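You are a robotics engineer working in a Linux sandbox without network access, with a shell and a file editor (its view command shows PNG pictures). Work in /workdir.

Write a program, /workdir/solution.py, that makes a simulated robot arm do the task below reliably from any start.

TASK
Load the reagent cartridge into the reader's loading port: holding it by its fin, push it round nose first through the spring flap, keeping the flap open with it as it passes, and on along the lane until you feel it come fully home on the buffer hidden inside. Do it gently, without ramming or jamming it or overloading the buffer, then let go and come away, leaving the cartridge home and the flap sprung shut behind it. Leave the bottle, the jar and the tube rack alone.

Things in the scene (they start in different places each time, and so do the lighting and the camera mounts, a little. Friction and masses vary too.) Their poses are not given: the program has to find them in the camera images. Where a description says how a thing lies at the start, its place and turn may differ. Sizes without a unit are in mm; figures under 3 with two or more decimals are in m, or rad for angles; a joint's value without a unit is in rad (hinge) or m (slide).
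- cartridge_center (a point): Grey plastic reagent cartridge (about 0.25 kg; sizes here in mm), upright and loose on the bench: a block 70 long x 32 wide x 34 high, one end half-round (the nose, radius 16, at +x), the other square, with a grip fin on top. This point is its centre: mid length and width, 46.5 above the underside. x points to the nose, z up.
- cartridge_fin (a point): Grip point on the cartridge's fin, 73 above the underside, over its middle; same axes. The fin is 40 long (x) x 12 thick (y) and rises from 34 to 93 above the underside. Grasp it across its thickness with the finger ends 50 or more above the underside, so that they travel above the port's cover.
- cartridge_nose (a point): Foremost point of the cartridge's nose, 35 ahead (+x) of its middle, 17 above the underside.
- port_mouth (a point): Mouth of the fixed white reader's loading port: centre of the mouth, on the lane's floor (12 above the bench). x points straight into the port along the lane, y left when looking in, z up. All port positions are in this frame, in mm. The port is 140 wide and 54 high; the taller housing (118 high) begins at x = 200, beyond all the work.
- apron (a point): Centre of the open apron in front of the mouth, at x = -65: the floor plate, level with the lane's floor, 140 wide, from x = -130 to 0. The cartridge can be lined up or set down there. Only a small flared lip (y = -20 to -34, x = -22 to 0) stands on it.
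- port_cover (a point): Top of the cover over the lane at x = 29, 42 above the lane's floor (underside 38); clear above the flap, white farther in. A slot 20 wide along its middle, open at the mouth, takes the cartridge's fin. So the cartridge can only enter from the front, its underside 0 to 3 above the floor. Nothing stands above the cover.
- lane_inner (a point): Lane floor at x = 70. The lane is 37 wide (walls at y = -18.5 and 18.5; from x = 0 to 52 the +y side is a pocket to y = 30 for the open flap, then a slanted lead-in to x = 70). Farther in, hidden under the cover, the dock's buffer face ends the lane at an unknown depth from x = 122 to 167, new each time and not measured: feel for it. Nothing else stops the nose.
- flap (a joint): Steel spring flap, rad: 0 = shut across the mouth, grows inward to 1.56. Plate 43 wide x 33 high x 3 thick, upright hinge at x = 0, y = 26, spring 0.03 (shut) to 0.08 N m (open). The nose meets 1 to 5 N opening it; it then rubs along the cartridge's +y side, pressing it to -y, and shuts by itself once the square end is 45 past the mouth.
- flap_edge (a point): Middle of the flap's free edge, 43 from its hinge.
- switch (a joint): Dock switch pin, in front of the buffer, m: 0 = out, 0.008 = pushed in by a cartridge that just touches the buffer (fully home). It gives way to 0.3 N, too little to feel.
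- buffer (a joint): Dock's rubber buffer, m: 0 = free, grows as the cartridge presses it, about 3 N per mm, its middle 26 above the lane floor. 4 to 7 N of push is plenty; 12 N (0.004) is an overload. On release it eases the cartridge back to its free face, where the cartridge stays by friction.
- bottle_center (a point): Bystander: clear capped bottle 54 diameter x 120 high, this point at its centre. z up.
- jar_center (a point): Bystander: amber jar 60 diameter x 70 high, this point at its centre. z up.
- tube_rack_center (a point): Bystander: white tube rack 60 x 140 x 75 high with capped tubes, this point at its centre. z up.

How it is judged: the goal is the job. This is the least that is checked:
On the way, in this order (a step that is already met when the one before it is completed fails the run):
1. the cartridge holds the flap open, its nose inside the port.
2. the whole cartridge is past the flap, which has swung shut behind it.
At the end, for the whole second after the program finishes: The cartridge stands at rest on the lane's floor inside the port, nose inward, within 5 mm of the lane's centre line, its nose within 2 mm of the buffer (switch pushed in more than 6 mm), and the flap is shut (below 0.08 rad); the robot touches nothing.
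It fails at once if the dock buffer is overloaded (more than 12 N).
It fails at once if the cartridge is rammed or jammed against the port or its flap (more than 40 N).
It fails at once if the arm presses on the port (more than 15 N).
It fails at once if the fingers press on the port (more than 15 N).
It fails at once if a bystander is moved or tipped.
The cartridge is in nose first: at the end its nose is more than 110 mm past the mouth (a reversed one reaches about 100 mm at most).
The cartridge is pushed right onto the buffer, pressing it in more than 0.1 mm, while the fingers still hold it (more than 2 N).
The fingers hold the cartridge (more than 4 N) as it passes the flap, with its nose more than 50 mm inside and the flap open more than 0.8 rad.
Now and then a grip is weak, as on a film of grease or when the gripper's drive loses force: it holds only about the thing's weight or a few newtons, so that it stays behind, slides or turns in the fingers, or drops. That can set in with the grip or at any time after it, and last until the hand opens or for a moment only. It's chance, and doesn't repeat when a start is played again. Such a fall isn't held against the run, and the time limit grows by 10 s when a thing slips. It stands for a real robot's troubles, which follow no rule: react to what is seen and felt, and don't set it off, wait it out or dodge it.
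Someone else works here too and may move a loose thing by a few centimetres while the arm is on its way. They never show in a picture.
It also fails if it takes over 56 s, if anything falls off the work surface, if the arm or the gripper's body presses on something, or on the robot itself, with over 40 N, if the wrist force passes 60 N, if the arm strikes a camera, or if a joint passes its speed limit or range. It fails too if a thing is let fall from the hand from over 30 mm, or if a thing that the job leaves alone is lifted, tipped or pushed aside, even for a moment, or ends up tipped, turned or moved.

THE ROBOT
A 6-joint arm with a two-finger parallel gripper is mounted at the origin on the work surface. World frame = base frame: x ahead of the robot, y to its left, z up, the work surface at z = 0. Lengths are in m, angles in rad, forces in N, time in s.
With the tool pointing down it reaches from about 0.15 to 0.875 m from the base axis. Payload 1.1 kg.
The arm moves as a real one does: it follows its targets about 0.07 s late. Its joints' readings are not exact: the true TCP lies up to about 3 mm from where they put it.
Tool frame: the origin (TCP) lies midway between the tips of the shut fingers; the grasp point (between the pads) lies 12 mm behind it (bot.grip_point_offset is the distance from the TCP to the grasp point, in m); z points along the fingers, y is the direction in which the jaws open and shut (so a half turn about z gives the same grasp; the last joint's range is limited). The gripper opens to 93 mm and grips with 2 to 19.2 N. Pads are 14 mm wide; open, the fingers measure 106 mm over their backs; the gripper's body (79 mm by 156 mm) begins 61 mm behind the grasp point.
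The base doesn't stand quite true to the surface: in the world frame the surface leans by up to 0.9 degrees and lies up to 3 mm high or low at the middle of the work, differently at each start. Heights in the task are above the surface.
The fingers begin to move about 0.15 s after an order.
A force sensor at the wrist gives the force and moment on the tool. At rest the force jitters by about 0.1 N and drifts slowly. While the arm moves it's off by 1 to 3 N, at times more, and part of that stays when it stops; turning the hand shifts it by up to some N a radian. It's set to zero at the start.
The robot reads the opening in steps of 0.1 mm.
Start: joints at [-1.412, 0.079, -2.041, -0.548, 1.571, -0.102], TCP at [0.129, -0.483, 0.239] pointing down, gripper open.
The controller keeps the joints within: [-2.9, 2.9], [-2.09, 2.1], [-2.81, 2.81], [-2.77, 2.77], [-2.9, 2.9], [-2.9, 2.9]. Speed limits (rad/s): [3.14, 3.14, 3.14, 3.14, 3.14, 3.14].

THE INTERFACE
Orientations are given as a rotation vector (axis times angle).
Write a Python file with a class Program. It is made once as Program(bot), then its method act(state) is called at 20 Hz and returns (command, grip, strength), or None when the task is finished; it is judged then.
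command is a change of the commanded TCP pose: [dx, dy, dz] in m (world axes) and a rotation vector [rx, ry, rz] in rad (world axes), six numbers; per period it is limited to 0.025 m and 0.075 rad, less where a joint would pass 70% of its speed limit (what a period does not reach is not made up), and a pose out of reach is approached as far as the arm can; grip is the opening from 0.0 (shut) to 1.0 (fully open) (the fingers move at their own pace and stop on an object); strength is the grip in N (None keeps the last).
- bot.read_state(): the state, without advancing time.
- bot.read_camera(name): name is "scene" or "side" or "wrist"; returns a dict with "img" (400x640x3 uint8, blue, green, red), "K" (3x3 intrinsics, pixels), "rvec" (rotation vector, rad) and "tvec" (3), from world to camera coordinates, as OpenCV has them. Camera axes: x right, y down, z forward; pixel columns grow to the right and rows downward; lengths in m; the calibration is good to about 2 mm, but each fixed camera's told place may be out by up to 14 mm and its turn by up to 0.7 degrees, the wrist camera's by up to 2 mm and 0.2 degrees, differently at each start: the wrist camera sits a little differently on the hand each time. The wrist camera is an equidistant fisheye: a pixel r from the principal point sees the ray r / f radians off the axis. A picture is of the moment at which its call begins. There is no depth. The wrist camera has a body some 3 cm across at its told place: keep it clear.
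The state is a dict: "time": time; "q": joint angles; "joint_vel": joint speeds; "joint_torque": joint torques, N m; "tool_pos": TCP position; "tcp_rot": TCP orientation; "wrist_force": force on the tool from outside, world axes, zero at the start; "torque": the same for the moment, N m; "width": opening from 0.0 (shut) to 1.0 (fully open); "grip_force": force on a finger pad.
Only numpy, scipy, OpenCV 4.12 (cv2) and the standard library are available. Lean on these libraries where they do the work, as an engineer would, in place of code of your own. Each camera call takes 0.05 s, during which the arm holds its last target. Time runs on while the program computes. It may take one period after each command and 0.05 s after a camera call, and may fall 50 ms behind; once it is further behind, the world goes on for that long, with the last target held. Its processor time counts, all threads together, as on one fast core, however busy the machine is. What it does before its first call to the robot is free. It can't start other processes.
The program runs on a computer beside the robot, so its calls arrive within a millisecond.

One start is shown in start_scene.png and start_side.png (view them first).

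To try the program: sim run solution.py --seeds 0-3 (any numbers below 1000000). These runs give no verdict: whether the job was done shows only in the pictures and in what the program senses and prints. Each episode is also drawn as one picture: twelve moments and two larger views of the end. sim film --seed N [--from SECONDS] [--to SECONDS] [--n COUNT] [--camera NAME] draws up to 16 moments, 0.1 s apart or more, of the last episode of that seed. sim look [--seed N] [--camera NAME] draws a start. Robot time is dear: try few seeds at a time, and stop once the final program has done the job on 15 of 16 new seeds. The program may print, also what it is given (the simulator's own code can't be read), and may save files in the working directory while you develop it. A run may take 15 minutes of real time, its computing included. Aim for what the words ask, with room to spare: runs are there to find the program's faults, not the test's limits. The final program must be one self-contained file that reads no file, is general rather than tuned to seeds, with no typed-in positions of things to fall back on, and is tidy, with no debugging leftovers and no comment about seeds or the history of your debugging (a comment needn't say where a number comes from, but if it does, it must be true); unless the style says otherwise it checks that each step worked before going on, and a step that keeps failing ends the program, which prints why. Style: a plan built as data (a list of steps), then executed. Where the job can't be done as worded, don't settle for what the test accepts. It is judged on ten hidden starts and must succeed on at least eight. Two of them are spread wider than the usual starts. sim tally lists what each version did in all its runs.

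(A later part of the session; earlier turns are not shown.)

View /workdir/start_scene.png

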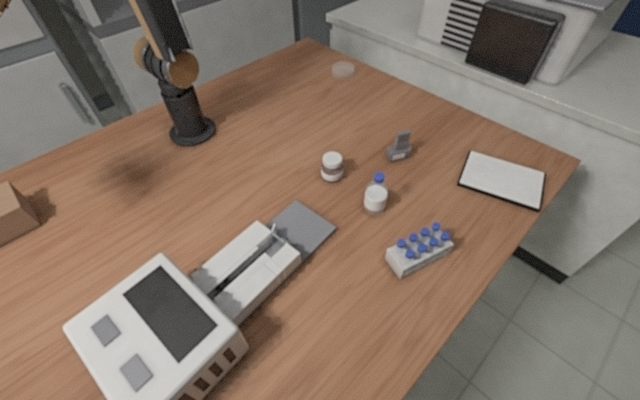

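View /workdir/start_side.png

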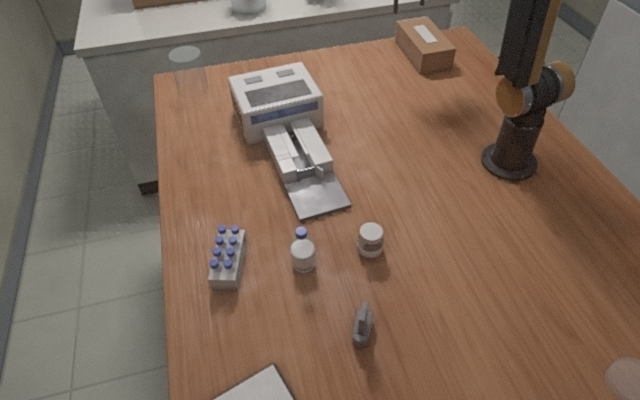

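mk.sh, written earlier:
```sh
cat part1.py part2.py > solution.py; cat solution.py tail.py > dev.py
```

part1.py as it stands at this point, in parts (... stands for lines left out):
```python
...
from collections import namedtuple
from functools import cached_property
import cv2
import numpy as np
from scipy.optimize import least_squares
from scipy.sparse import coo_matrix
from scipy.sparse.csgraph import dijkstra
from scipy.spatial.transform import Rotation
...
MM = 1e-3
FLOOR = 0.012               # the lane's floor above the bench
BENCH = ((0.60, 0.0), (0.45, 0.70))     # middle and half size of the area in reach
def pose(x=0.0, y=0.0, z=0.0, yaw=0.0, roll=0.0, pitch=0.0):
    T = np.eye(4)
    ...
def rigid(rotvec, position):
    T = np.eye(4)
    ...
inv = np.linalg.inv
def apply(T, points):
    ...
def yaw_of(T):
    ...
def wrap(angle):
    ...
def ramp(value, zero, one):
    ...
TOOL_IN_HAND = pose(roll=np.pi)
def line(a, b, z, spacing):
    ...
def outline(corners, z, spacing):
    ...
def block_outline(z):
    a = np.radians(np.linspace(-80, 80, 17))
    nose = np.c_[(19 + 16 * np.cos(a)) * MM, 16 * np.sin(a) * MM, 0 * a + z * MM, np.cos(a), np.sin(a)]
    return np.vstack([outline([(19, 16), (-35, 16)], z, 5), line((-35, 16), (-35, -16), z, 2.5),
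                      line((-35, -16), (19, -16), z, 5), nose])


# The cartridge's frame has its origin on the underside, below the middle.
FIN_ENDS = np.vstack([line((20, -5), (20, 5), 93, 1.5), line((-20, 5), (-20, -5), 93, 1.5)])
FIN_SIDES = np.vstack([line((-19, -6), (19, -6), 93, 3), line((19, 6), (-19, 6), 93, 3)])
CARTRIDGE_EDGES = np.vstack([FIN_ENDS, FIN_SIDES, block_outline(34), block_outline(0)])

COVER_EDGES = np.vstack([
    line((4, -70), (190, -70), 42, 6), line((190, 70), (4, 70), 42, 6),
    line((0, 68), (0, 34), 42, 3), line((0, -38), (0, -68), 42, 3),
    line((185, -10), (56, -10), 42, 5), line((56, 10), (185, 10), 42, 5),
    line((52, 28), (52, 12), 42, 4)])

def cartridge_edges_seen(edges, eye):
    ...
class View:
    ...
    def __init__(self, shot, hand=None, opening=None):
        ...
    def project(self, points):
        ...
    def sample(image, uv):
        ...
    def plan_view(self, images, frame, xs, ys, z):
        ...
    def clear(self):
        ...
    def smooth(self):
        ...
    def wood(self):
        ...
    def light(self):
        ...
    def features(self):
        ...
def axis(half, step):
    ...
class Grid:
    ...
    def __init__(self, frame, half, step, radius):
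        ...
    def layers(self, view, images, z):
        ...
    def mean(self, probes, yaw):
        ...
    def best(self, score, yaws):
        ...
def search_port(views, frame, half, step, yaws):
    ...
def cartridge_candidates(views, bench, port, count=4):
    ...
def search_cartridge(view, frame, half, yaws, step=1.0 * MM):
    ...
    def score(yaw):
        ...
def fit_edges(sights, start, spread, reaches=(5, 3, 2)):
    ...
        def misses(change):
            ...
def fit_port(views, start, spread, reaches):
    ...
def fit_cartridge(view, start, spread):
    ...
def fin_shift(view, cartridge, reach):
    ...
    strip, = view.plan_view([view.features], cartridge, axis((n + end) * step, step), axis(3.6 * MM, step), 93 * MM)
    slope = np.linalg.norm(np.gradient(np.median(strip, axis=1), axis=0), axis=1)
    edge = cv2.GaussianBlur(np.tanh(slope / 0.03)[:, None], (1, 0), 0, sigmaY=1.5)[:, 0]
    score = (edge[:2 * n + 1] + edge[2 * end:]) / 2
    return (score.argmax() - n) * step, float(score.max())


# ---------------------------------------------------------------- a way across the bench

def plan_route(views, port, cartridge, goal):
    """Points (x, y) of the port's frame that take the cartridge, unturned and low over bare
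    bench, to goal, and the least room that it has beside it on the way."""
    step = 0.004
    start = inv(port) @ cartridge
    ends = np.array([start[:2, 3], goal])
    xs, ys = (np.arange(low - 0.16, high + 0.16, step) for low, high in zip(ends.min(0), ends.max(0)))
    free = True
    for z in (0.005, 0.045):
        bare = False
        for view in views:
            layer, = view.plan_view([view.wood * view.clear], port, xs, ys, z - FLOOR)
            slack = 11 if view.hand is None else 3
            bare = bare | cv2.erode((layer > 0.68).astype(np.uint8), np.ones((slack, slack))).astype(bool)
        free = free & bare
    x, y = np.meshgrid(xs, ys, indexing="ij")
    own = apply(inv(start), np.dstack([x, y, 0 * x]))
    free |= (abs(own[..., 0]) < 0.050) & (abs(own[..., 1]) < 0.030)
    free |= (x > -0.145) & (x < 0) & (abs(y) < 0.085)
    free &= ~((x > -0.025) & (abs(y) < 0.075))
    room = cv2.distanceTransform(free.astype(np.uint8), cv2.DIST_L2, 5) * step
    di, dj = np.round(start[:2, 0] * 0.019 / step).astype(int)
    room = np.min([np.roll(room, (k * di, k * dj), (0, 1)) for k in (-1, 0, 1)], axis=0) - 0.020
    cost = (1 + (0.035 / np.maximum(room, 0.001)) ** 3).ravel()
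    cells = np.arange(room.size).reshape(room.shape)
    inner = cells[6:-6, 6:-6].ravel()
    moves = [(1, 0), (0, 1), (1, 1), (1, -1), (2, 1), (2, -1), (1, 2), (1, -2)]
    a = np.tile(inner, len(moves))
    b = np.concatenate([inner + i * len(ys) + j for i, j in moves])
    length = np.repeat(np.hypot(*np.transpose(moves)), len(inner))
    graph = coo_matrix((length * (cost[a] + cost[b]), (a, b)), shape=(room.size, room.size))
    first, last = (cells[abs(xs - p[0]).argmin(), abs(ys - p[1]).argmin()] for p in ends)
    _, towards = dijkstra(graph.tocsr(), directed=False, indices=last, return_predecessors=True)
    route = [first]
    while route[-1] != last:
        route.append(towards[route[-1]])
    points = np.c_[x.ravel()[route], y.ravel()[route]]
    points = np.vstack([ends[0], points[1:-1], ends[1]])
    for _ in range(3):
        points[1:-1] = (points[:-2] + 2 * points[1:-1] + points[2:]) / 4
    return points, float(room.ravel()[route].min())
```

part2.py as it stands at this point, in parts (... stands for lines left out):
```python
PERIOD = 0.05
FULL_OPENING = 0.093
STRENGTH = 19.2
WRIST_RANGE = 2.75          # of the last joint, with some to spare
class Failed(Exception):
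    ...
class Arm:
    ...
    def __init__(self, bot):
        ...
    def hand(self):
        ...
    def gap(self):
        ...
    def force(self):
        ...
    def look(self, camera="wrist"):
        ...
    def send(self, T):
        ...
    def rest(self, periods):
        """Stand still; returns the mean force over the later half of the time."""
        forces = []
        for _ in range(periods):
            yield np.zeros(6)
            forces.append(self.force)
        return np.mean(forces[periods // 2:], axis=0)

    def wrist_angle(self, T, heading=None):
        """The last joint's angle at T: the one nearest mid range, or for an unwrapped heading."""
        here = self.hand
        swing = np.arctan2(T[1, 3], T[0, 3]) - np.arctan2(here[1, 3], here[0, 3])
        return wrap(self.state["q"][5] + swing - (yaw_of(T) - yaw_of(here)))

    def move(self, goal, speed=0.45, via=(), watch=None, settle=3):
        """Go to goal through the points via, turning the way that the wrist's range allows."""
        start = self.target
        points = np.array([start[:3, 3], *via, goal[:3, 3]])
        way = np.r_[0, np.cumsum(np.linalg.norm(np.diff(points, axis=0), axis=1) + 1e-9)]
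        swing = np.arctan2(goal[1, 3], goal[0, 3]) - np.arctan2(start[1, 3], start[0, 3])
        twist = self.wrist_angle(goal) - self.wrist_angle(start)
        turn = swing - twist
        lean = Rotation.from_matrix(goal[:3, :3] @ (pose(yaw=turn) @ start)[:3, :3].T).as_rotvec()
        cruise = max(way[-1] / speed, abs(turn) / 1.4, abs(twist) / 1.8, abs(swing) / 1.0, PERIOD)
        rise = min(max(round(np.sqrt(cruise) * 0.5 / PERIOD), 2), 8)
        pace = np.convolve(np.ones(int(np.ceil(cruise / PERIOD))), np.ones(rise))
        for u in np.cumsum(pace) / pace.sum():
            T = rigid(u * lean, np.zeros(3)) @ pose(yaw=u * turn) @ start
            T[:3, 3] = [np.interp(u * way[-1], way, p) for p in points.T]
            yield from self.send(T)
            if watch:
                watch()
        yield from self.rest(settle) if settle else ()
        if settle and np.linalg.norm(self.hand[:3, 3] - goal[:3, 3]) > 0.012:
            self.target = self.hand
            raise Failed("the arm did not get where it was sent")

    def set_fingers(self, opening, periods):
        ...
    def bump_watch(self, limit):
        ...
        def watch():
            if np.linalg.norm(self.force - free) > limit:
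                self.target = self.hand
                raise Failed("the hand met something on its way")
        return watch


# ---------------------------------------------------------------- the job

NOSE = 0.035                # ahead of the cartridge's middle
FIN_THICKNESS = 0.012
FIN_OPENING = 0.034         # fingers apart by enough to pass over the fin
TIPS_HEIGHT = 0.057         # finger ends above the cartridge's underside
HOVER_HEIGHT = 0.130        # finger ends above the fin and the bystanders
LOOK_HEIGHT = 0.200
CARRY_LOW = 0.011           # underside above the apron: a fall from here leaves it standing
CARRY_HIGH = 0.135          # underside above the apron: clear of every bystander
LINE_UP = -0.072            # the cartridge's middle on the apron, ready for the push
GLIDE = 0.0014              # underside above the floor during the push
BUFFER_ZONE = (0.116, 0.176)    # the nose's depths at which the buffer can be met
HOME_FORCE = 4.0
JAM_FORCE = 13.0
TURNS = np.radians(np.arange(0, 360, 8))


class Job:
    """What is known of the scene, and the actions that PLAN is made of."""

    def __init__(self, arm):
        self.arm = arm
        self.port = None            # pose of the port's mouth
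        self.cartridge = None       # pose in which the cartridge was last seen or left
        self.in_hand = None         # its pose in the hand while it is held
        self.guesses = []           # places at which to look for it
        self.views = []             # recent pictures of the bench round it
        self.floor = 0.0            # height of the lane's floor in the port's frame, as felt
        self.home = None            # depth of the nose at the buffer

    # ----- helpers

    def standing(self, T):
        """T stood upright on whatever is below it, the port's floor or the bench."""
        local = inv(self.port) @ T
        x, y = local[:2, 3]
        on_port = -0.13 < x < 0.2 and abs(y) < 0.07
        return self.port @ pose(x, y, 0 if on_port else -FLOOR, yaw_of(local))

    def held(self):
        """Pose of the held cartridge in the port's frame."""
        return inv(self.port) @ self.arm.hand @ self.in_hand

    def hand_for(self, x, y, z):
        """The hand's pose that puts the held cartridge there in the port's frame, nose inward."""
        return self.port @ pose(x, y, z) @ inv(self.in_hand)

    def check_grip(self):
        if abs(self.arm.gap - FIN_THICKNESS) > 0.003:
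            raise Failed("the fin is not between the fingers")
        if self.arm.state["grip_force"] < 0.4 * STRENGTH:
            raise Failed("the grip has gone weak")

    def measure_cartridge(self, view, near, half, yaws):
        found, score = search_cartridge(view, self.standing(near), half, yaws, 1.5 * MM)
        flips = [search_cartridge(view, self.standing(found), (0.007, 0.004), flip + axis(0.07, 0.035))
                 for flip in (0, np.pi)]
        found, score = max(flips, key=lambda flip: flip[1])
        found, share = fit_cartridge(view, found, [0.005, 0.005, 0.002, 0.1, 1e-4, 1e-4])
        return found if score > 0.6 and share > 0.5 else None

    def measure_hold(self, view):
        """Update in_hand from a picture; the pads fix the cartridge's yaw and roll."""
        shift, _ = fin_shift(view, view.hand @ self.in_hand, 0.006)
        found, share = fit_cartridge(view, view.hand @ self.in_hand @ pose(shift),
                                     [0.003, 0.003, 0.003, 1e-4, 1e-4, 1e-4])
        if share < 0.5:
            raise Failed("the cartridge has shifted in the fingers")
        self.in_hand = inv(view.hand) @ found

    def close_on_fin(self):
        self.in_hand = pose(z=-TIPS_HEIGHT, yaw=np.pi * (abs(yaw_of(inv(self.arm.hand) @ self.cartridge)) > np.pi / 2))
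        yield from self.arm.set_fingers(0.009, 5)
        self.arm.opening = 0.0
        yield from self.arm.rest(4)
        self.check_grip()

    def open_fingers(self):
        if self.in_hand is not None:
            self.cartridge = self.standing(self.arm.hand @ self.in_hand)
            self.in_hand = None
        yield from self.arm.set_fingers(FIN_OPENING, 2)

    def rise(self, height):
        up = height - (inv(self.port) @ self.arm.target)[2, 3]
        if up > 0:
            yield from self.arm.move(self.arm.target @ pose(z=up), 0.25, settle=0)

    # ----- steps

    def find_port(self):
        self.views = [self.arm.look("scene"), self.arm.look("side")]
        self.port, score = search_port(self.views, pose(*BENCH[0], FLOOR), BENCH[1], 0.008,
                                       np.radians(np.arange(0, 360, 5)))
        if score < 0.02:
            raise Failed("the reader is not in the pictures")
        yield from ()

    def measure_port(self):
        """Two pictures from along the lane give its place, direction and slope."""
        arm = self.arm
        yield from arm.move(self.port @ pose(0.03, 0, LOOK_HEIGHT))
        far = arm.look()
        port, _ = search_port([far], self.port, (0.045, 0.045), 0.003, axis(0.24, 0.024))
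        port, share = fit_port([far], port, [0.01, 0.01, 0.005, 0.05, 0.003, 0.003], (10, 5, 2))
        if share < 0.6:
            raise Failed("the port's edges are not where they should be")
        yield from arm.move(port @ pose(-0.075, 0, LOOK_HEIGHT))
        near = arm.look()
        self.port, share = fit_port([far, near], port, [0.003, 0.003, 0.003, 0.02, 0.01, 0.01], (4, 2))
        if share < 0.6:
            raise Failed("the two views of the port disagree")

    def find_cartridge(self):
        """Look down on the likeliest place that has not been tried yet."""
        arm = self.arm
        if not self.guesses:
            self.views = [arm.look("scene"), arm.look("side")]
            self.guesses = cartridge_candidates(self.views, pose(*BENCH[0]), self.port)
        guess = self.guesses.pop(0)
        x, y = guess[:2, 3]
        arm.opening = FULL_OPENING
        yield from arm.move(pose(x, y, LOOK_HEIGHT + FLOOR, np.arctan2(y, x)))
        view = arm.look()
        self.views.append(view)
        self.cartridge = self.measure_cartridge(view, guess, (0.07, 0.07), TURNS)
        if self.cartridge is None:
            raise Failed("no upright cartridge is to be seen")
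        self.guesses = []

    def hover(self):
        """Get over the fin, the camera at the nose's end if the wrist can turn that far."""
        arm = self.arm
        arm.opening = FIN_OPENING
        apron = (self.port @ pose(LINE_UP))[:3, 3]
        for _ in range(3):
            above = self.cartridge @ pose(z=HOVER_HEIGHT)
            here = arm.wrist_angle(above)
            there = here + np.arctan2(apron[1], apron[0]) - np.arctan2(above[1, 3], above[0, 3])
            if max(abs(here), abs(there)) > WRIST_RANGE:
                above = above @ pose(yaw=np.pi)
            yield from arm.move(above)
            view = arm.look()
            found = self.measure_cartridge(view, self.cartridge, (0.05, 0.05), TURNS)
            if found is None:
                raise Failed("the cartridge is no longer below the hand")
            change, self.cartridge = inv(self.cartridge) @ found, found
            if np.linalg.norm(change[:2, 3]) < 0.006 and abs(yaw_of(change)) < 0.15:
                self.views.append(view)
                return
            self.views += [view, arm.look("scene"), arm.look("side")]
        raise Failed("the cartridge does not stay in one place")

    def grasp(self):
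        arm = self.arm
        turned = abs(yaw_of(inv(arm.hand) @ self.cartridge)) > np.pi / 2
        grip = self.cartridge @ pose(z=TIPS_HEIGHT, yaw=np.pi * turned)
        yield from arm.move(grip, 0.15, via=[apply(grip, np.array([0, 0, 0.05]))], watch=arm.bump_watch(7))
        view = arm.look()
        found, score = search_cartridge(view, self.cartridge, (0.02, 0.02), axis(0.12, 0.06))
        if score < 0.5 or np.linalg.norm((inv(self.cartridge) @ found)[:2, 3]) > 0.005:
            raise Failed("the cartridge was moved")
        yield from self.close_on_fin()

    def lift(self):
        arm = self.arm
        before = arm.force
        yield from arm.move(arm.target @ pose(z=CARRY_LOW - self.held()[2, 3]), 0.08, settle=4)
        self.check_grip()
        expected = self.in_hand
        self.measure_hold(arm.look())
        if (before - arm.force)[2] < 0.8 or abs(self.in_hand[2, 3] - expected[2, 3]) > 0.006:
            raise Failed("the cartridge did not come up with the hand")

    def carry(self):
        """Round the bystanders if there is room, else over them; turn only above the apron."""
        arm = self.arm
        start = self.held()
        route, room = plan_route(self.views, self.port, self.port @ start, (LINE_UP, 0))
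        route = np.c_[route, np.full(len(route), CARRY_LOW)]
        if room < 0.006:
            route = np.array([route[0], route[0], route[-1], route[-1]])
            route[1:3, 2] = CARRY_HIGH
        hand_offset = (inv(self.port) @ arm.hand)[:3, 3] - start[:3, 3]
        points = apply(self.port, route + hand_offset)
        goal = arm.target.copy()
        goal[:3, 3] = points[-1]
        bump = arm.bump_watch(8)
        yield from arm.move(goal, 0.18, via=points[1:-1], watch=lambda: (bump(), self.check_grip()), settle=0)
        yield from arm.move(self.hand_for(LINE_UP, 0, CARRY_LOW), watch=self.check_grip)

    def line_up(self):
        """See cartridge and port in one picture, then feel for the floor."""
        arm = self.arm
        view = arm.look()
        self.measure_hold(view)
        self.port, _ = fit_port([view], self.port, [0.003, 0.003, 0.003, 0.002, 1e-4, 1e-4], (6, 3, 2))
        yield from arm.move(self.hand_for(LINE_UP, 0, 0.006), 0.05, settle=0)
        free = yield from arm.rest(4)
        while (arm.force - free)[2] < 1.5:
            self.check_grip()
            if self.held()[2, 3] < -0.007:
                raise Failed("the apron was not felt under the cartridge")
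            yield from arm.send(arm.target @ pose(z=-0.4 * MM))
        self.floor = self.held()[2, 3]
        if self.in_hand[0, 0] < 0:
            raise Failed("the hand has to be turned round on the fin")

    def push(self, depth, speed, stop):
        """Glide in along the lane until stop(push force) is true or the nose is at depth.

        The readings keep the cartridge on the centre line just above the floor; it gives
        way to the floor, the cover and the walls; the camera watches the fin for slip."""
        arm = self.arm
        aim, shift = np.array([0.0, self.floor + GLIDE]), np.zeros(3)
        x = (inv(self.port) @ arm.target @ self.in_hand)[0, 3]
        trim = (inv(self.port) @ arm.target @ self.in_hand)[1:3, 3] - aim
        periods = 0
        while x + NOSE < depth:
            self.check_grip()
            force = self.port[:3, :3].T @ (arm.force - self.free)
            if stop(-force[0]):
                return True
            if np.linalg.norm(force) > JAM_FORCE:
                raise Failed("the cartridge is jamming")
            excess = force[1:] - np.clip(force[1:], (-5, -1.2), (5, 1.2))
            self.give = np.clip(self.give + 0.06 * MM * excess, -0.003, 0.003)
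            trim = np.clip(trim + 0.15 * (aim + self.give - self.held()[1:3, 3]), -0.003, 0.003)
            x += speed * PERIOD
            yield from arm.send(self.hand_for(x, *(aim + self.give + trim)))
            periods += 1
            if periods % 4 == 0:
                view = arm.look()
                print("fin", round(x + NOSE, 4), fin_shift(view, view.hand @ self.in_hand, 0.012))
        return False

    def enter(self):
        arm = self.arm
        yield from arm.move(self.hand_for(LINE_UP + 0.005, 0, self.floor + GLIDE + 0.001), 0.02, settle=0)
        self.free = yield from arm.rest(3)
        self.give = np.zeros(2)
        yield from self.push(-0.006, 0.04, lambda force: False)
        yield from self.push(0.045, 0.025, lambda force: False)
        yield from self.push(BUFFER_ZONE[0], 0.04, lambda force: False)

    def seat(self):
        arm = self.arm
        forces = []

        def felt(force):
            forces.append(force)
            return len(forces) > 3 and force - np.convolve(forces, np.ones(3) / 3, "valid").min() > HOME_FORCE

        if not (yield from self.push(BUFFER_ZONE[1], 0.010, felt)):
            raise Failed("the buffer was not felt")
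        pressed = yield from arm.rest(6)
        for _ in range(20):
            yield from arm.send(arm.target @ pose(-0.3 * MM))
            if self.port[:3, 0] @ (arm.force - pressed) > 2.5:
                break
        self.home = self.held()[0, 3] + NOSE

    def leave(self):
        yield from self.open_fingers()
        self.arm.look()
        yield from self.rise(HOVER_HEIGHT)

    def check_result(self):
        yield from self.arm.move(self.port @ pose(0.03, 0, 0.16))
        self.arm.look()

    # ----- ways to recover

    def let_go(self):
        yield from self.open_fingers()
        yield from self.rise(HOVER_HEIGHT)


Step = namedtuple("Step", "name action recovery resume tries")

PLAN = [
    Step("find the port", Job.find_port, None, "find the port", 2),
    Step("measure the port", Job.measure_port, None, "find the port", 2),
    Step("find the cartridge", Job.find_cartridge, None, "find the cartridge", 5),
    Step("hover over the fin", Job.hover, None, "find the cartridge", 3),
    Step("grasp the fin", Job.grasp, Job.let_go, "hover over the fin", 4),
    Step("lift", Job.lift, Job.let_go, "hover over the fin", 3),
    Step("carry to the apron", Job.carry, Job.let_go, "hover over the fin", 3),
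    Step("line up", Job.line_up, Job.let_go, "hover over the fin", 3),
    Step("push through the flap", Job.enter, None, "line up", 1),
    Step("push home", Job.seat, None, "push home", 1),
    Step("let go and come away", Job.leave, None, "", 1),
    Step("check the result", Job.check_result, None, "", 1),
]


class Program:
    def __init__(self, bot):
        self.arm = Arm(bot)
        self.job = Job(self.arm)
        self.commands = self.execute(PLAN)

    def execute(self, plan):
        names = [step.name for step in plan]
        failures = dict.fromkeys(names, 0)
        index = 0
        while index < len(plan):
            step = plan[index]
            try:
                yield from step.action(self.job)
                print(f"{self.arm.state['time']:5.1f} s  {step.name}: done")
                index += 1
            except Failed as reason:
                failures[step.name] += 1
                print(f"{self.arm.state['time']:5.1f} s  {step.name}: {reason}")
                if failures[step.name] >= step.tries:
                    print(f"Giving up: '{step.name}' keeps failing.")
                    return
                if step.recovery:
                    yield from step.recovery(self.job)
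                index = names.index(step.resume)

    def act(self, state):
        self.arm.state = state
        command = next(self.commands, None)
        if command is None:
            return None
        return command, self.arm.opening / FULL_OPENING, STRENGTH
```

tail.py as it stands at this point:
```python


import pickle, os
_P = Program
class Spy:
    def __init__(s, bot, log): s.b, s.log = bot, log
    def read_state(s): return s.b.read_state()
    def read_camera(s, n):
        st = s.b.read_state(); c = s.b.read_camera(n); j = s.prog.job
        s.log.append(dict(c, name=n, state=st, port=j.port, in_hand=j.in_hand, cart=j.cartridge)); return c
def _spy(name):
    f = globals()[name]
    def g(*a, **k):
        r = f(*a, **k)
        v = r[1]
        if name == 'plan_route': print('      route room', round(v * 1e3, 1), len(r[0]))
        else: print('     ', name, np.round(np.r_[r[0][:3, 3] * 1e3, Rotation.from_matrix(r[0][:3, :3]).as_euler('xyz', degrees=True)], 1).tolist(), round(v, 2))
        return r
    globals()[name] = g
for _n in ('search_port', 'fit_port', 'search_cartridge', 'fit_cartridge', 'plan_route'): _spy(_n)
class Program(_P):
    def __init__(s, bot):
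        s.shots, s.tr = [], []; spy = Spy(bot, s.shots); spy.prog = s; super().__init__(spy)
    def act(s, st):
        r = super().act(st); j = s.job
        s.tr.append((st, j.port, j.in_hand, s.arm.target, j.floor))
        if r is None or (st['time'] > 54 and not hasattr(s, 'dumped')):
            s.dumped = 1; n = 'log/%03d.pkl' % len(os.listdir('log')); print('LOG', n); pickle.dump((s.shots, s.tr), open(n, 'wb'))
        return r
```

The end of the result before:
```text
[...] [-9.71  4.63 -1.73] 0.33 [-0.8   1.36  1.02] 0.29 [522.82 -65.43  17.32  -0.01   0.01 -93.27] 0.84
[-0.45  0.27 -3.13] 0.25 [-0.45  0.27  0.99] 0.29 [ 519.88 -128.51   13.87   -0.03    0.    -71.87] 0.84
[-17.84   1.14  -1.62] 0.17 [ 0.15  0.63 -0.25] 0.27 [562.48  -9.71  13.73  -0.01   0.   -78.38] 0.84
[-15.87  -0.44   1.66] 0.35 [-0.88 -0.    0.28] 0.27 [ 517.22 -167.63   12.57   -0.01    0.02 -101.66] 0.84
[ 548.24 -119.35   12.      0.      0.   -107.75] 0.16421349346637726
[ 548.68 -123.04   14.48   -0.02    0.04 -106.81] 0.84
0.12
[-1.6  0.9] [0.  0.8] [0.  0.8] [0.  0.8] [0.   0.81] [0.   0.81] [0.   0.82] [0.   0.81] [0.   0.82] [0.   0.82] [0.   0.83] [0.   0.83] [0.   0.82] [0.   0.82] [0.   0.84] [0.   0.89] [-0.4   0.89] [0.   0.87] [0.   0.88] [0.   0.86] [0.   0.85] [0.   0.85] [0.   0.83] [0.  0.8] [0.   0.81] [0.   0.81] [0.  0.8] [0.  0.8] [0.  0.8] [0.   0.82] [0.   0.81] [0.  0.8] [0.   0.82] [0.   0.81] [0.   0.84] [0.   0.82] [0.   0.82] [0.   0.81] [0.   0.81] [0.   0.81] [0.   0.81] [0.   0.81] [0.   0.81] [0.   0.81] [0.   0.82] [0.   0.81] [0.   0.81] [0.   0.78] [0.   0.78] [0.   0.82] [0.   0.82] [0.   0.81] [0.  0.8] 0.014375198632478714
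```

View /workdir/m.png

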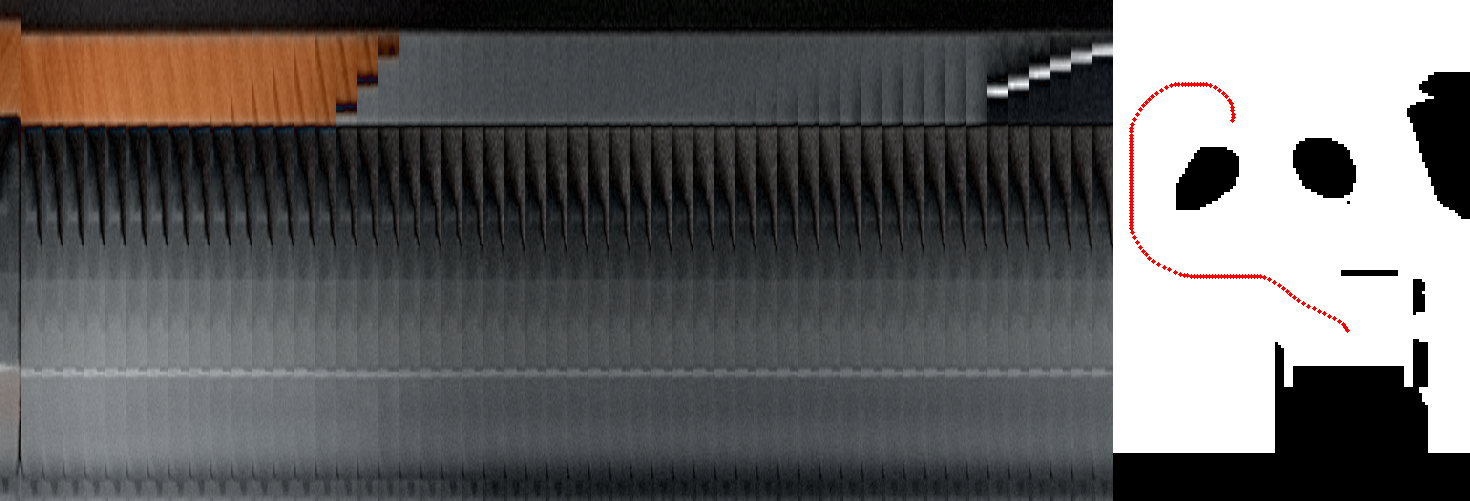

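```bash
cd /workdir; python3 - <<'E'
s=open('part1.py').read()
s=s.replace(''',
    line((52, 28), (52, 12), 42, 4)])''','])')
s=s.replace('''    free &= ~((x > -0.025) & (abs(y) < 0.075))
    room = cv2.distanceTransform(free.astype(np.uint8), cv2.DIST_L2, 5) * step''','''    free &= ~((x > -0.025) & (abs(y) < 0.075))
    free = cv2.morphologyEx(free.astype(np.uint8), cv2.MORPH_CLOSE, np.ones((5, 5)))    # drop slivers
    room = cv2.distanceTransform(free, cv2.DIST_L2, 5) * step''')
s=s.replace('''

# ---------------------------------------------------------------- a way across''','''

def flap_contrast(view, port):
    """How much the top of a shut flap stands out, across the slot, from the lane behind it."""
    strip, = view.plan_view([view.light], port, axis(0.012, 0.0005), axis(0.007, 0.001), 0.035)
    profile = np.median(strip, axis=1)
    return float(abs(profile[16:33] - np.median(profile[36:])).max())


# ---------------------------------------------------------------- a way across''')
open('part1.py','w').write(s)

s=open('part2.py').read()
a=s.index('# ---------------------------------------------------------------- the job'); b=s.index('class Program')
s=s[:a]+'''# ---------------------------------------------------------------- the job

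NOSE = 0.035                # ahead of the cartridge's middle
FIN_THICKNESS = 0.012
FIN_OPENING = 0.034         # fingers apart by enough to pass over the fin
TIPS_HEIGHT = 0.057         # finger ends above the cartridge's underside
HOVER_HEIGHT = 0.135        # finger ends above the fin and the bystanders
LOOK_HEIGHT = 0.200
CARRY_LOW = 0.011           # underside above the apron's level
CARRY_HIGH = 0.130          # likewise, but clear of every bystander
LINE_UP = -0.072            # the cartridge's middle on the apron, ready for the push
GLIDE = 0.0014              # underside above the floor during the push
FLAP_OPEN = 0.045           # the nose's depth from which the flap cannot push it back out
BUFFER_ZONE = (0.116, 0.174)    # the nose's depths at which the buffer can be met
HOME_FORCE = 4.0
JAM_FORCE = 11.0
SLIP = 0.002                # shift of the fin in the hand that counts as a slip
ANY_TURN = np.radians(np.arange(0, 360, 8))
SMALL_TURN = np.radians(np.arange(-32, 33, 8))


def over_port(points):
    """Which points of the port's frame are above its apron or its lane."""
    return (points[..., 0] > -0.13) & (points[..., 0] < 0.2) & (abs(points[..., 1]) < 0.07)


class Job:
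    """What is known of the scene, and the actions that PLAN is made of."""

    def __init__(self, arm):
        self.arm = arm
        self.port = None            # pose of the port's mouth
        self.cartridge = None       # pose in which the cartridge was last seen or left
        self.in_hand = None         # its pose in the hand, as of the last grasp
        self.holding = False
        self.guesses = []           # places at which to look for it
        self.views = []             # recent pictures of the bench round it
        self.floor = 0.0            # height of the lane's floor in the port's frame, as felt
        self.free = None            # wrist force with the cartridge hanging free
        self.give = np.zeros(2)     # how far the push has given way, sideways and up
        self.periods = 0

    # ----- where things are

    def on_port(self, T):
        return over_port((inv(self.port) @ T)[:3, 3])

    def standing(self, T):
        """T stood upright on whatever is below it, the port's floor or the bench."""
        local = inv(self.port) @ T
        return self.port @ pose(*local[:2, 3], 0 if self.on_port(T) else -FLOOR, yaw_of(local))

    def held(self):
        """Pose of the held cartridge in the port's frame."""
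        return inv(self.port) @ self.arm.hand @ self.in_hand

    def hand_for(self, x, y, z):
        """The hand's pose that puts the held cartridge there in the port's frame, nose inward."""
        return self.port @ pose(x, y, z) @ inv(self.in_hand)

    def measure_cartridge(self, view, near, reach):
        """Pose of the cartridge standing within reach of near. On the port it has been
        put by the hand, so which end is the nose is known."""
        known = self.on_port(near)
        found, _ = search_cartridge(view, self.standing(near), (reach, reach),
                                    SMALL_TURN if known else ANY_TURN, 1.5 * MM)
        ends = [search_cartridge(view, self.standing(found), (0.007, 0.004), flip + axis(0.07, 0.035))
                for flip in ((0,) if known else (0, np.pi))]
        found, score = max(ends, key=lambda end: end[1])
        found, share = fit_cartridge(view, found, [0.005, 0.005, 0.002, 0.1, 1e-4, 1e-4])
        if score < 0.6 or share < 0.4:
            raise Failed("no upright cartridge is to be seen there")
        return found

    def measure_hold(self, view):
        """Update in_hand from a picture; the pads keep the cartridge square to the hand."""
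        shift, _ = fin_shift(view, view.hand @ self.in_hand, 0.008)
        found, share = fit_cartridge(view, view.hand @ self.in_hand @ pose(shift),
                                     [0.003, 0.003, 0.003, 1e-4, 1e-4, 1e-4])
        in_hand = inv(view.hand) @ found
        if share < 0.4 or np.abs(in_hand[:3, 3] - (0, 0, -TIPS_HEIGHT)).max() > 0.007:
            raise Failed("the cartridge has slipped in the fingers")
        self.in_hand = in_hand

    def fin_offset(self, reach):
        """How far the fin is ahead of where in_hand has it, from a new picture."""
        view = self.arm.look()
        return fin_shift(view, view.hand @ self.in_hand, reach)[0]

    # ----- the grip

    def check_grip(self):
        if abs(self.arm.gap - FIN_THICKNESS) > 0.003:
            raise Failed("the fin is not between the fingers")
        if self.arm.state["grip_force"] < 0.4 * STRENGTH:
            raise Failed("the grip has gone weak")

    def watch_hold(self):
        """Call each period: checks the grip, and now and then looks for slip."""
        self.check_grip()
        self.periods += 1
        if self.periods % 4 == 0 and all(abs(self.fin_offset(0.014)) > SLIP for _ in range(2)):
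            raise Failed("the cartridge is slipping in the fingers")

    def close_fingers(self):
        yield from self.arm.set_fingers(FIN_THICKNESS - 0.003, 5)
        self.arm.opening = 0.0
        yield from self.arm.rest(3)
        self.holding = True

    def open_fingers(self):
        if self.holding:
            self.cartridge = self.standing(self.arm.hand @ self.in_hand)
        self.holding = False
        yield from self.arm.set_fingers(FIN_OPENING, 2)

    def rise(self):
        up = HOVER_HEIGHT - (inv(self.standing(self.arm.target)) @ self.arm.target)[2, 3]
        yield from self.arm.move(self.arm.target @ pose(z=max(up, 0)), 0.25, settle=0)

    def lower(self, lowest, speed):
        """Go down until the cartridge is felt to stand, or its underside would be at lowest."""
        free = yield from self.arm.rest(4)
        while (self.arm.force - free)[2] < 1.6:
            if self.held()[2, 3] < lowest:
                return False
            yield from self.arm.send(self.arm.target @ pose(z=-speed * PERIOD))
        return True

    # ----- steps

    def find_port(self):
        views = [self.arm.look("scene"), self.arm.look("side")]
        self.port, score = search_port(views, pose(*BENCH[0], FLOOR), BENCH[1], 0.008,
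                                       np.radians(np.arange(0, 360, 5)))
        yield from self.arm.rest(1)
        if score < 0.02:
            raise Failed("the reader is not in the pictures")

    def measure_port(self):
        """Two pictures from along the lane give its place, direction and slope."""
        arm = self.arm
        yield from arm.move(self.port @ pose(0.03, 0, LOOK_HEIGHT))
        far = arm.look()
        port, _ = search_port([far], self.port, (0.06, 0.045), 0.003, axis(0.24, 0.024))
        port, share = fit_port([far], port, [0.01, 0.01, 0.005, 0.05, 0.003, 0.003], (10, 5, 2))
        self.port = port
        if share < 0.6:
            raise Failed("the port's edges are not where they should be")
        yield from arm.move(port @ pose(-0.075, 0, LOOK_HEIGHT))
        port, share = fit_port([far, arm.look()], port, [0.003, 0.003, 0.003, 0.02, 0.01, 0.01], (4, 2))
        if share < 0.6:
            raise Failed("the two views of the port disagree")
        self.port = port

    def find_cartridge(self):
        """Look down on the likeliest place that has not been tried yet."""
        arm = self.arm
        if not self.guesses:
            self.views = [arm.look("scene"), arm.look("side")]
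            self.guesses = cartridge_candidates(self.views, pose(*BENCH[0]), self.port)
        guess = self.guesses.pop(0)
        x, y = guess[:2, 3]
        arm.opening = FULL_OPENING
        yield from arm.move(pose(x, y, LOOK_HEIGHT + FLOOR, np.arctan2(y, x)))
        self.views.append(arm.look())
        self.cartridge = self.measure_cartridge(self.views[-1], guess, 0.07)

    def hover(self):
        """Get over the fin, the camera at the nose's end if the wrist can turn that far."""
        arm = self.arm
        arm.opening = FIN_OPENING
        apron = (self.port @ pose(LINE_UP))[:3, 3]
        for _ in range(3):
            self.guesses = [self.cartridge]
            above = self.cartridge @ pose(z=HOVER_HEIGHT)
            here = arm.wrist_angle(above)
            there = here + np.arctan2(apron[1], apron[0]) - np.arctan2(above[1, 3], above[0, 3])
            if max(abs(here), abs(there)) > WRIST_RANGE:
                above = above @ pose(yaw=np.pi)
            yield from arm.move(above)
            self.views.append(arm.look())
            found = self.measure_cartridge(self.views[-1], self.cartridge, 0.05)
            change, self.cartridge = inv(self.cartridge) @ found, found
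            if np.linalg.norm(change[:2, 3]) < 0.008 and abs(yaw_of(change)) < 0.15:
                return
            self.views += [arm.look("scene"), arm.look("side")]
        raise Failed("the cartridge does not stay in one place")

    def grasp(self):
        arm = self.arm
        turned = abs(yaw_of(inv(arm.hand) @ self.cartridge)) > np.pi / 2
        self.in_hand = pose(z=-TIPS_HEIGHT, yaw=np.pi * turned)
        yield from arm.move(self.cartridge @ inv(self.in_hand), 0.13, watch=arm.bump_watch(7),
                            via=[apply(self.cartridge, np.array([0, 0, 0.11]))])
        found, score = search_cartridge(arm.look(), self.cartridge, (0.02, 0.02), axis(0.12, 0.06))
        if score < 0.55 or np.linalg.norm((inv(self.cartridge) @ found)[:2, 3]) > 0.005:
            raise Failed("the cartridge has been moved")
        yield from self.close_fingers()
        self.check_grip()

    def lift(self):
        arm = self.arm
        x = self.held()[0, 3]
        if self.on_port(self.cartridge) and x > LINE_UP + 0.01:     # draw it out of the mouth first
            back = self.port @ pose(LINE_UP - x, 0, GLIDE) @ inv(self.port) @ arm.target
            yield from arm.move(back, 0.05, watch=arm.bump_watch(JAM_FORCE), settle=0)
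        yield from arm.move(arm.target @ pose(z=CARRY_LOW - self.held()[2, 3]), 0.08)
        self.check_grip()
        self.measure_hold(arm.look())

    def carry(self):
        """Round the bystanders if there is room, else over them; turn only above the apron."""
        arm = self.arm
        start = self.held()
        if not self.on_port(self.cartridge):
            route, room = plan_route(self.views, self.port, self.port @ start, (LINE_UP, 0))
            route, low = np.c_[route, np.full(len(route), CARRY_LOW)], room > 0.006
            if not low:
                route = route[[0, 0, -1, -1]]
                route[1:3, 2] = CARRY_HIGH
            points = apply(self.port, route - start[:3, 3] + (inv(self.port) @ arm.hand)[:3, 3])
            goal = arm.target.copy()
            goal[:3, 3] = points[-1]
            bump = arm.bump_watch(9)
            corners = np.array([(x, y, 0) for x in (-NOSE, NOSE) for y in (-0.016, 0.016)])

            def watch():
                """After a slip, stop only where the cartridge can be stood on bare bench."""
                if low:
                    bump()
                    if not over_port(apply(self.held(), corners)).any():
                        self.watch_hold()

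            yield from arm.move(goal, 0.2, via=points[1:-1], watch=watch, settle=0)
        self.check_grip()
        yield from arm.move(self.hand_for(LINE_UP, 0, CARRY_LOW), watch=self.check_grip)

    def line_up(self):
        """See cartridge and port in one picture, then feel for the floor."""
        arm = self.arm
        view = arm.look()
        self.measure_hold(view)
        if self.in_hand[0, 0] < 0:
            raise Failed("the hand has to be turned round on the fin")
        port, share = fit_port([view], self.port, [0.003, 0.003, 0.003, 0.002, 1e-4, 1e-4], (6, 3, 2))
        if share > 0.6:
            self.port = port
        yield from arm.move(self.hand_for(LINE_UP, 0, 0.004), 0.05, settle=0)
        if not (yield from self.lower(-0.007, 0.008)):
            raise Failed("the apron was not felt under the cartridge")
        self.floor, self.give = self.held()[2, 3], np.zeros(2)
        yield from arm.move(self.hand_for(LINE_UP + 0.006, 0, self.floor + GLIDE + 0.0007), 0.02, settle=0)
        self.free = yield from arm.rest(4)
        self.measure_hold(arm.look())

    def push(self, depth, speed, stop=None):
        """Glide in along the lane until the nose is at depth or stop(push force) is true.

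        The joints' readings keep the cartridge on the centre line, just above the floor,
        and it gives way to the floor, the cover and the walls."""
        arm = self.arm
        x, *sent = (inv(self.port) @ arm.target @ self.in_hand)[:3, 3]
        aim = np.array([0.0, self.floor + GLIDE])
        trim = sent - aim - self.give
        while x + NOSE < depth:
            force = self.port[:3, :3].T @ (arm.force - self.free)
            if stop and stop(-force[0]):
                return True
            if np.linalg.norm(force) > JAM_FORCE:
                raise Failed("the cartridge is jamming")
            self.watch_hold()
            excess = force[1:] - np.clip(force[1:], (-5, -1.2), (5, 1.2))
            self.give = np.clip(self.give + 0.06 * MM * excess, -0.003, 0.003)
            trim = np.clip(trim + 0.15 * (aim + self.give - self.held()[1:3, 3]), -0.003, 0.003)
            x += speed * PERIOD
            yield from arm.send(self.hand_for(x, *(aim + self.give + trim)))
        return False

    def open_flap(self):
        yield from self.push(-0.006, 0.04)
        yield from self.push(FLAP_OPEN, 0.025)

    def pass_flap(self):
        yield from self.push(BUFFER_ZONE[0] - 0.002, 0.04)

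    def push_home(self):
        """Creep on until the buffer pushes back, then ease off: it must spring back too."""
        arm = self.arm
        forces = []

        def felt(force):
            forces.append(force)
            return len(forces) > 3 and force - np.convolve(forces, np.ones(3) / 3, "valid").min() > HOME_FORCE

        if not (yield from self.push(BUFFER_ZONE[1], 0.010, felt)):
            raise Failed("the buffer was not felt")
        pressed = yield from arm.rest(6)
        self.check_grip()
        for _ in range(20):
            yield from arm.send(arm.target @ pose(-0.25 * MM))
            if self.port[:3, 0] @ (arm.force - pressed) > 2.0:
                return
        raise Failed("what was felt does not push back like the buffer")

    def release(self):
        yield from self.arm.rest(2)
        before = self.fin_offset(0.008)
        yield from self.open_fingers()
        if self.fin_offset(0.008) - before < -0.003:
            raise Failed("the cartridge did not stay home")

    def come_away(self):
        yield from self.rise()
        yield from self.arm.move(self.port @ pose(-0.03, 0, 0.16), 0.3)
        if flap_contrast(self.arm.look(), self.port) < 0.1:
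            raise Failed("the flap is not seen to be shut")

    # ----- ways to recover

    def let_go(self):
        """Stand the cartridge down if it is still between the fingers, and get clear of it."""
        if self.holding and self.arm.gap > FIN_THICKNESS / 2:
            support = (inv(self.port) @ self.standing(self.arm.hand @ self.in_hand))[2, 3]
            yield from self.lower(support, 0.025)
        yield from self.open_fingers()
        yield from self.rise()

    def regrip(self):
        """Take a new hold of the fin where the cartridge stands in the lane."""
        arm = self.arm
        yield from self.open_fingers()
        self.give = np.zeros(2)
        for _ in range(2):
            x = self.held()[0, 3] + self.fin_offset(0.016)
            yield from arm.move(self.hand_for(x, 0, self.floor), 0.06)
        yield from self.close_fingers()
        self.in_hand = self.in_hand @ pose(self.fin_offset(0.004))


# Each action checks its own result. If it fails, the recovery is run and the plan goes on
# at the step named in resume, unless the step has used up its tries.
Step = namedtuple("Step", "name action recovery resume tries")

PLAN = [
    Step("find the port", Job.find_port, None, "find the port", 2),
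    Step("measure the port", Job.measure_port, None, "measure the port", 3),
    Step("find the cartridge", Job.find_cartridge, None, "find the cartridge", 6),
    Step("hover over the fin", Job.hover, None, "find the cartridge", 3),
    Step("grasp the fin", Job.grasp, Job.let_go, "hover over the fin", 4),
    Step("lift", Job.lift, Job.let_go, "hover over the fin", 3),
    Step("carry to the apron", Job.carry, Job.let_go, "hover over the fin", 3),
    Step("line up", Job.line_up, Job.let_go, "hover over the fin", 4),
    Step("push the flap open", Job.open_flap, Job.let_go, "hover over the fin", 3),
    Step("pass the flap", Job.pass_flap, Job.regrip, "pass the flap", 4),
    Step("push home", Job.push_home, Job.regrip, "push home", 4),
    Step("let go", Job.release, Job.regrip, "push home", 2),
    Step("come away", Job.come_away, None, "come away", 2),
]


'''+s[b:]
s=s.replace('''    def wrist_angle(self, T, heading=None):
        """The last joint's angle at T: the one nearest mid range, or for an unwrapped heading."""''','''    def wrist_angle(self, T):
        """The last joint's angle with the hand at T."""''')
s=s.replace('''        yield from self.rest(settle) if settle else ()
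        if settle and np.linalg.norm(self.hand[:3, 3] - goal[:3, 3]) > 0.012:
            self.target = self.hand
            raise Failed("the arm did not get where it was sent")''','''        if settle:
            yield from self.rest(settle)
            if np.linalg.norm(self.hand[:3, 3] - goal[:3, 3]) > 0.012:
                self.target = self.hand
                raise Failed("the arm did not get where it was sent")''')
s=s.replace('''            if np.linalg.norm(self.force - free) > limit:
                self.target = self.hand
''','''            if np.linalg.norm(self.force - free) > limit:
''')
s=s.replace('''        names = [step.name for step in plan]
        failures = dict.fromkeys(names, 0)
        index = 0
        while index < len(plan):
            step = plan[index]
            try:
''','''        names = [step.name for step in plan]
        failures = dict.fromkeys(names, 0)
        index, recovery = 0, None
        while index < len(plan):
            step = plan[index]
            try:
                if recovery:
                    yield from recovery(self.job)
''').replace('''                index += 1
''','''                index, recovery = index + 1, None
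''').replace('''                if step.recovery:
                    yield from step.recovery(self.job)
                index = names.index(step.resume)''','''                index, recovery = names.index(step.resume), step.recovery''')
open('part2.py','w').write(s)
s=open('tail.py').read()
s=s.replace("class Program(_P)",'''_fs, _fc = fin_shift, flap_contrast
def fin_shift(*a):
    r = _fs(*a)
    if abs(r[0]) > 0.0013 or r[1] < 0.6: print('      fin', round(r[0] * 1e3, 1), round(r[1], 2))
    return r
def flap_contrast(*a):
    r = _fc(*a); print('      flap', round(r, 2)); return r
class Program(_P)''')
open('tail.py','w').write(s)
E
sh mk.sh; sim run dev.py --seeds 0-2
```

```text
seed 0: ran (34.29 s, 1.39 s of it while the program computed)
  peaks (forces smoothed over 0.04 s; joint_speed as a share of its limit): {'wrist_N': 5.03, 'joint_speed': 0.45}
  printed:
          search_port [544.0, -120.0, 12.0, 0.0, 0.0, -105.0] 0.32
      0.6 s  find the port: done
          search_port [546.9, -120.8, 12.0, 0.0, 0.0, -107.8] 0.16
          fit_port [548.5, -123.2, 14.7, -0.0, 0.0, -106.8] 1.0
          fit_port [548.5, -122.9, 14.8, -0.0, 0.2, -106.7] 1.0
      3.1 s  measure the port: done
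          search_cartridge [508.0, 255.0, 4.0, 0.2, 0.1, -48.0] 0.84
          search_cartridge [508.0, 255.0, 4.0, 0.2, 0.1, -52.0] 0.87
          search_cartridge [507.3, 255.7, 4.0, -0.2, -0.1, 130.0] 0.75
          fit_cartridge [507.5, 254.4, 2.9, 0.2, 0.1, -50.5] 0.86
      5.6 s  find the cartridge: done
          search_cartridge [504.6, 257.9, 4.0, 0.2, 0.1, -50.5] 0.84
          search_cartridge [505.3, 257.1, 4.0, 0.2, 0.1, -50.5] 0.83
          search_cartridge [504.6, 257.9, 4.0, -0.2, -0.1, 129.5] 0.71
          fit_cartridge [505.1, 258.2, 2.1, 0.2, 0.1, -50.3] 0.79
      7.3 s  hover over the fin: done
          search_cartridge [504.3, 257.6, 2.1, 0.2, 0.1, -50.3] 0.86
      9.4 s  grasp the fin: done
          fit_cartridge [503.1, 256.1, 28.8, 0.2, -0.0, -50.3] 0.81
     10.2 s  lift: done
          route room 11.2 130
     15.9 s  carry to the apron: done
          fit_cartridge [569.5, -54.5, 27.2, -0.0, 0.1, -106.6] 0.57
          fit_port [548.2, -122.8, 14.9, -0.0, 0.2, -106.7] 1.0
          fit_cartridge [566.8, -60.6, 16.1, -0.1, 0.0, -106.7] 0.74
     18.2 s  line up: done
     21.6 s  push the flap open: done
     23.8 s  pass the flap: done
     30.7 s  push home: done
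     31.2 s  let go: done
          flap 0.67
     32.9 s  come away: done
    LOG log/002.pkl
seed 1: ran (28.23 s, 1.28 s of it while the program computed)
  peaks (forces smoothed over 0.04 s; joint_speed as a share of its limit): {'wrist_N': 5.13, 'joint_speed': 0.44}
  printed:
          search_port [520.0, -128.0, 12.0, 0.0, 0.0, -75.0] 0.25
      0.3 s  find the port: done
          search_port [520.0, -128.0, 12.0, 0.0, 0.0, -72.2] 0.22
          fit_port [521.2, -128.1, 13.0, -0.0, 0.0, -72.0] 1.0
          fit_port [520.9, -128.1, 13.4, -0.3, 0.3, -71.9] 1.0
      2.7 s  measure the port: done
          search_cartridge [621.5, 277.0, 1.9, -0.1, 0.4, -40.0] 0.8
          search_cartridge [621.5, 277.0, 1.9, -0.1, 0.4, -42.0] 0.78
          search_cartridge [621.4, 278.4, 1.9, 0.1, -0.4, 136.0] 0.7
          fit_cartridge [621.2, 276.8, -2.0, -0.1, 0.4, -42.6] 0.79
      4.6 s  find the cartridge: done
          search_cartridge [622.3, 277.9, 1.9, -0.1, 0.4, -42.6] 0.87
          search_cartridge [622.3, 277.9, 1.9, -0.1, 0.4, -42.6] 0.87
          search_cartridge [622.3, 277.9, 1.9, 0.1, -0.4, 137.4] 0.75
          fit_cartridge [621.5, 278.4, -2.1, -0.1, 0.4, -43.1] 0.89
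      6.2 s  hover over the fin: done
          search_cartridge [621.5, 278.4, -2.1, -0.1, 0.4, -43.1] 0.85
      8.2 s  grasp the fin: done
          fit_cartridge [621.8, 277.6, 26.1, -0.1, 0.3, -43.1] 0.96
      9.0 s  lift: done
          route room 12.0 60
     12.6 s  carry to the apron: done
          fit_cartridge [498.8, -59.9, 24.6, -0.3, 0.2, -71.9] 0.73
          fit_port [520.8, -128.4, 13.8, -0.3, 0.3, -71.9] 1.0
          fit_cartridge [499.9, -66.2, 13.6, -0.4, 0.2, -72.0] 0.65
     14.9 s  line up: done
          fin -10.4 0.82
     18.3 s  push the flap open: done
     20.5 s  pass the flap: done
     24.3 s  push home: done
     24.8 s  let go: done
          flap 0.53
     26.4 s  come away: done
    LOG log/001.pkl
seed 2: ran (31.18 s, 1.08 s of it while the program computed)
  peaks (forces smoothed over 0.04 s; joint_speed as a share of its limit): {'wrist_N': 5.54, 'joint_speed': 0.49}; upsets: ['cartridge was moved 19 mm at 5.6 s']
  printed:
          search_port [464.0, -152.0, 12.0, 0.0, 0.0, -105.0] 0.2
      0.4 s  find the port: done
          search_port [441.0, -180.0, 12.0, 0.0, 0.0, -103.6] 0.24
          fit_port [440.0, -179.1, 9.0, -0.0, 0.0, -104.1] 1.0
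          fit_port [439.8, -179.0, 9.4, -0.1, 0.4, -104.0] 1.0
      2.6 s  measure the port: done
          search_cartridge [534.5, 227.0, 0.0, -0.2, 0.3, -136.0] 0.86
          search_cartridge [535.2, 226.3, 0.0, -0.2, 0.3, -134.0] 0.85
          search_cartridge [535.9, 227.0, 0.0, 0.2, -0.3, 44.0] 0.77
          fit_cartridge [535.4, 226.2, -1.0, -0.2, 0.3, -133.0] 0.85
      4.9 s  find the cartridge: done
          search_cartridge [552.6, 222.6, 0.0, -0.2, 0.3, -133.0] 0.82
          search_cartridge [553.2, 223.3, 0.0, -0.2, 0.3, -130.9] 0.82
          search_cartridge [554.6, 224.8, 0.0, 0.2, -0.3, 51.1] 0.71
          fit_cartridge [553.7, 223.5, -2.0, -0.2, 0.3, -133.8] 0.8
          search_cartridge [553.7, 223.5, 0.0, -0.2, 0.3, -133.8] 0.82
          search_cartridge [553.0, 222.8, 0.0, -0.2, 0.3, -133.8] 0.81
          search_cartridge [553.7, 223.5, 0.0, 0.2, -0.3, 46.2] 0.69
          fit_cartridge [553.6, 223.7, -2.4, -0.2, 0.3, -133.5] 0.79
      8.1 s  hover over the fin: done
          search_cartridge [554.3, 224.4, -2.3, -0.2, 0.3, -133.5] 0.84
     10.0 s  grasp the fin: done
          fit_cartridge [552.1, 224.7, 25.1, -0.2, 0.2, -133.5] 0.82
     10.8 s  lift: done
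          route room 12.0 85
     14.2 s  carry to the apron: done
          fit_cartridge [457.2, -109.7, 21.4, -0.0, 0.3, -104.1] 0.63
          fit_port [439.9, -178.6, 9.1, -0.1, 0.4, -104.0] 1.0
          fit_cartridge [455.3, -114.8, 9.6, -0.1, 0.3, -104.0] 0.67
     16.5 s  line up: done
     19.8 s  push the flap open: done
     22.0 s  pass the flap: done
     27.5 s  push home: done
     28.1 s  let go: done
          flap 1.19
     29.7 s  come away: done
    LOG log/003.pkl
seed 0 drawn, picture: /workdir/pics/film_18_0.png
seed 1 drawn, picture: /workdir/pics/film_18_1.png
seed 2 drawn, picture: /workdir/pics/film_18_2.png
3 run
```

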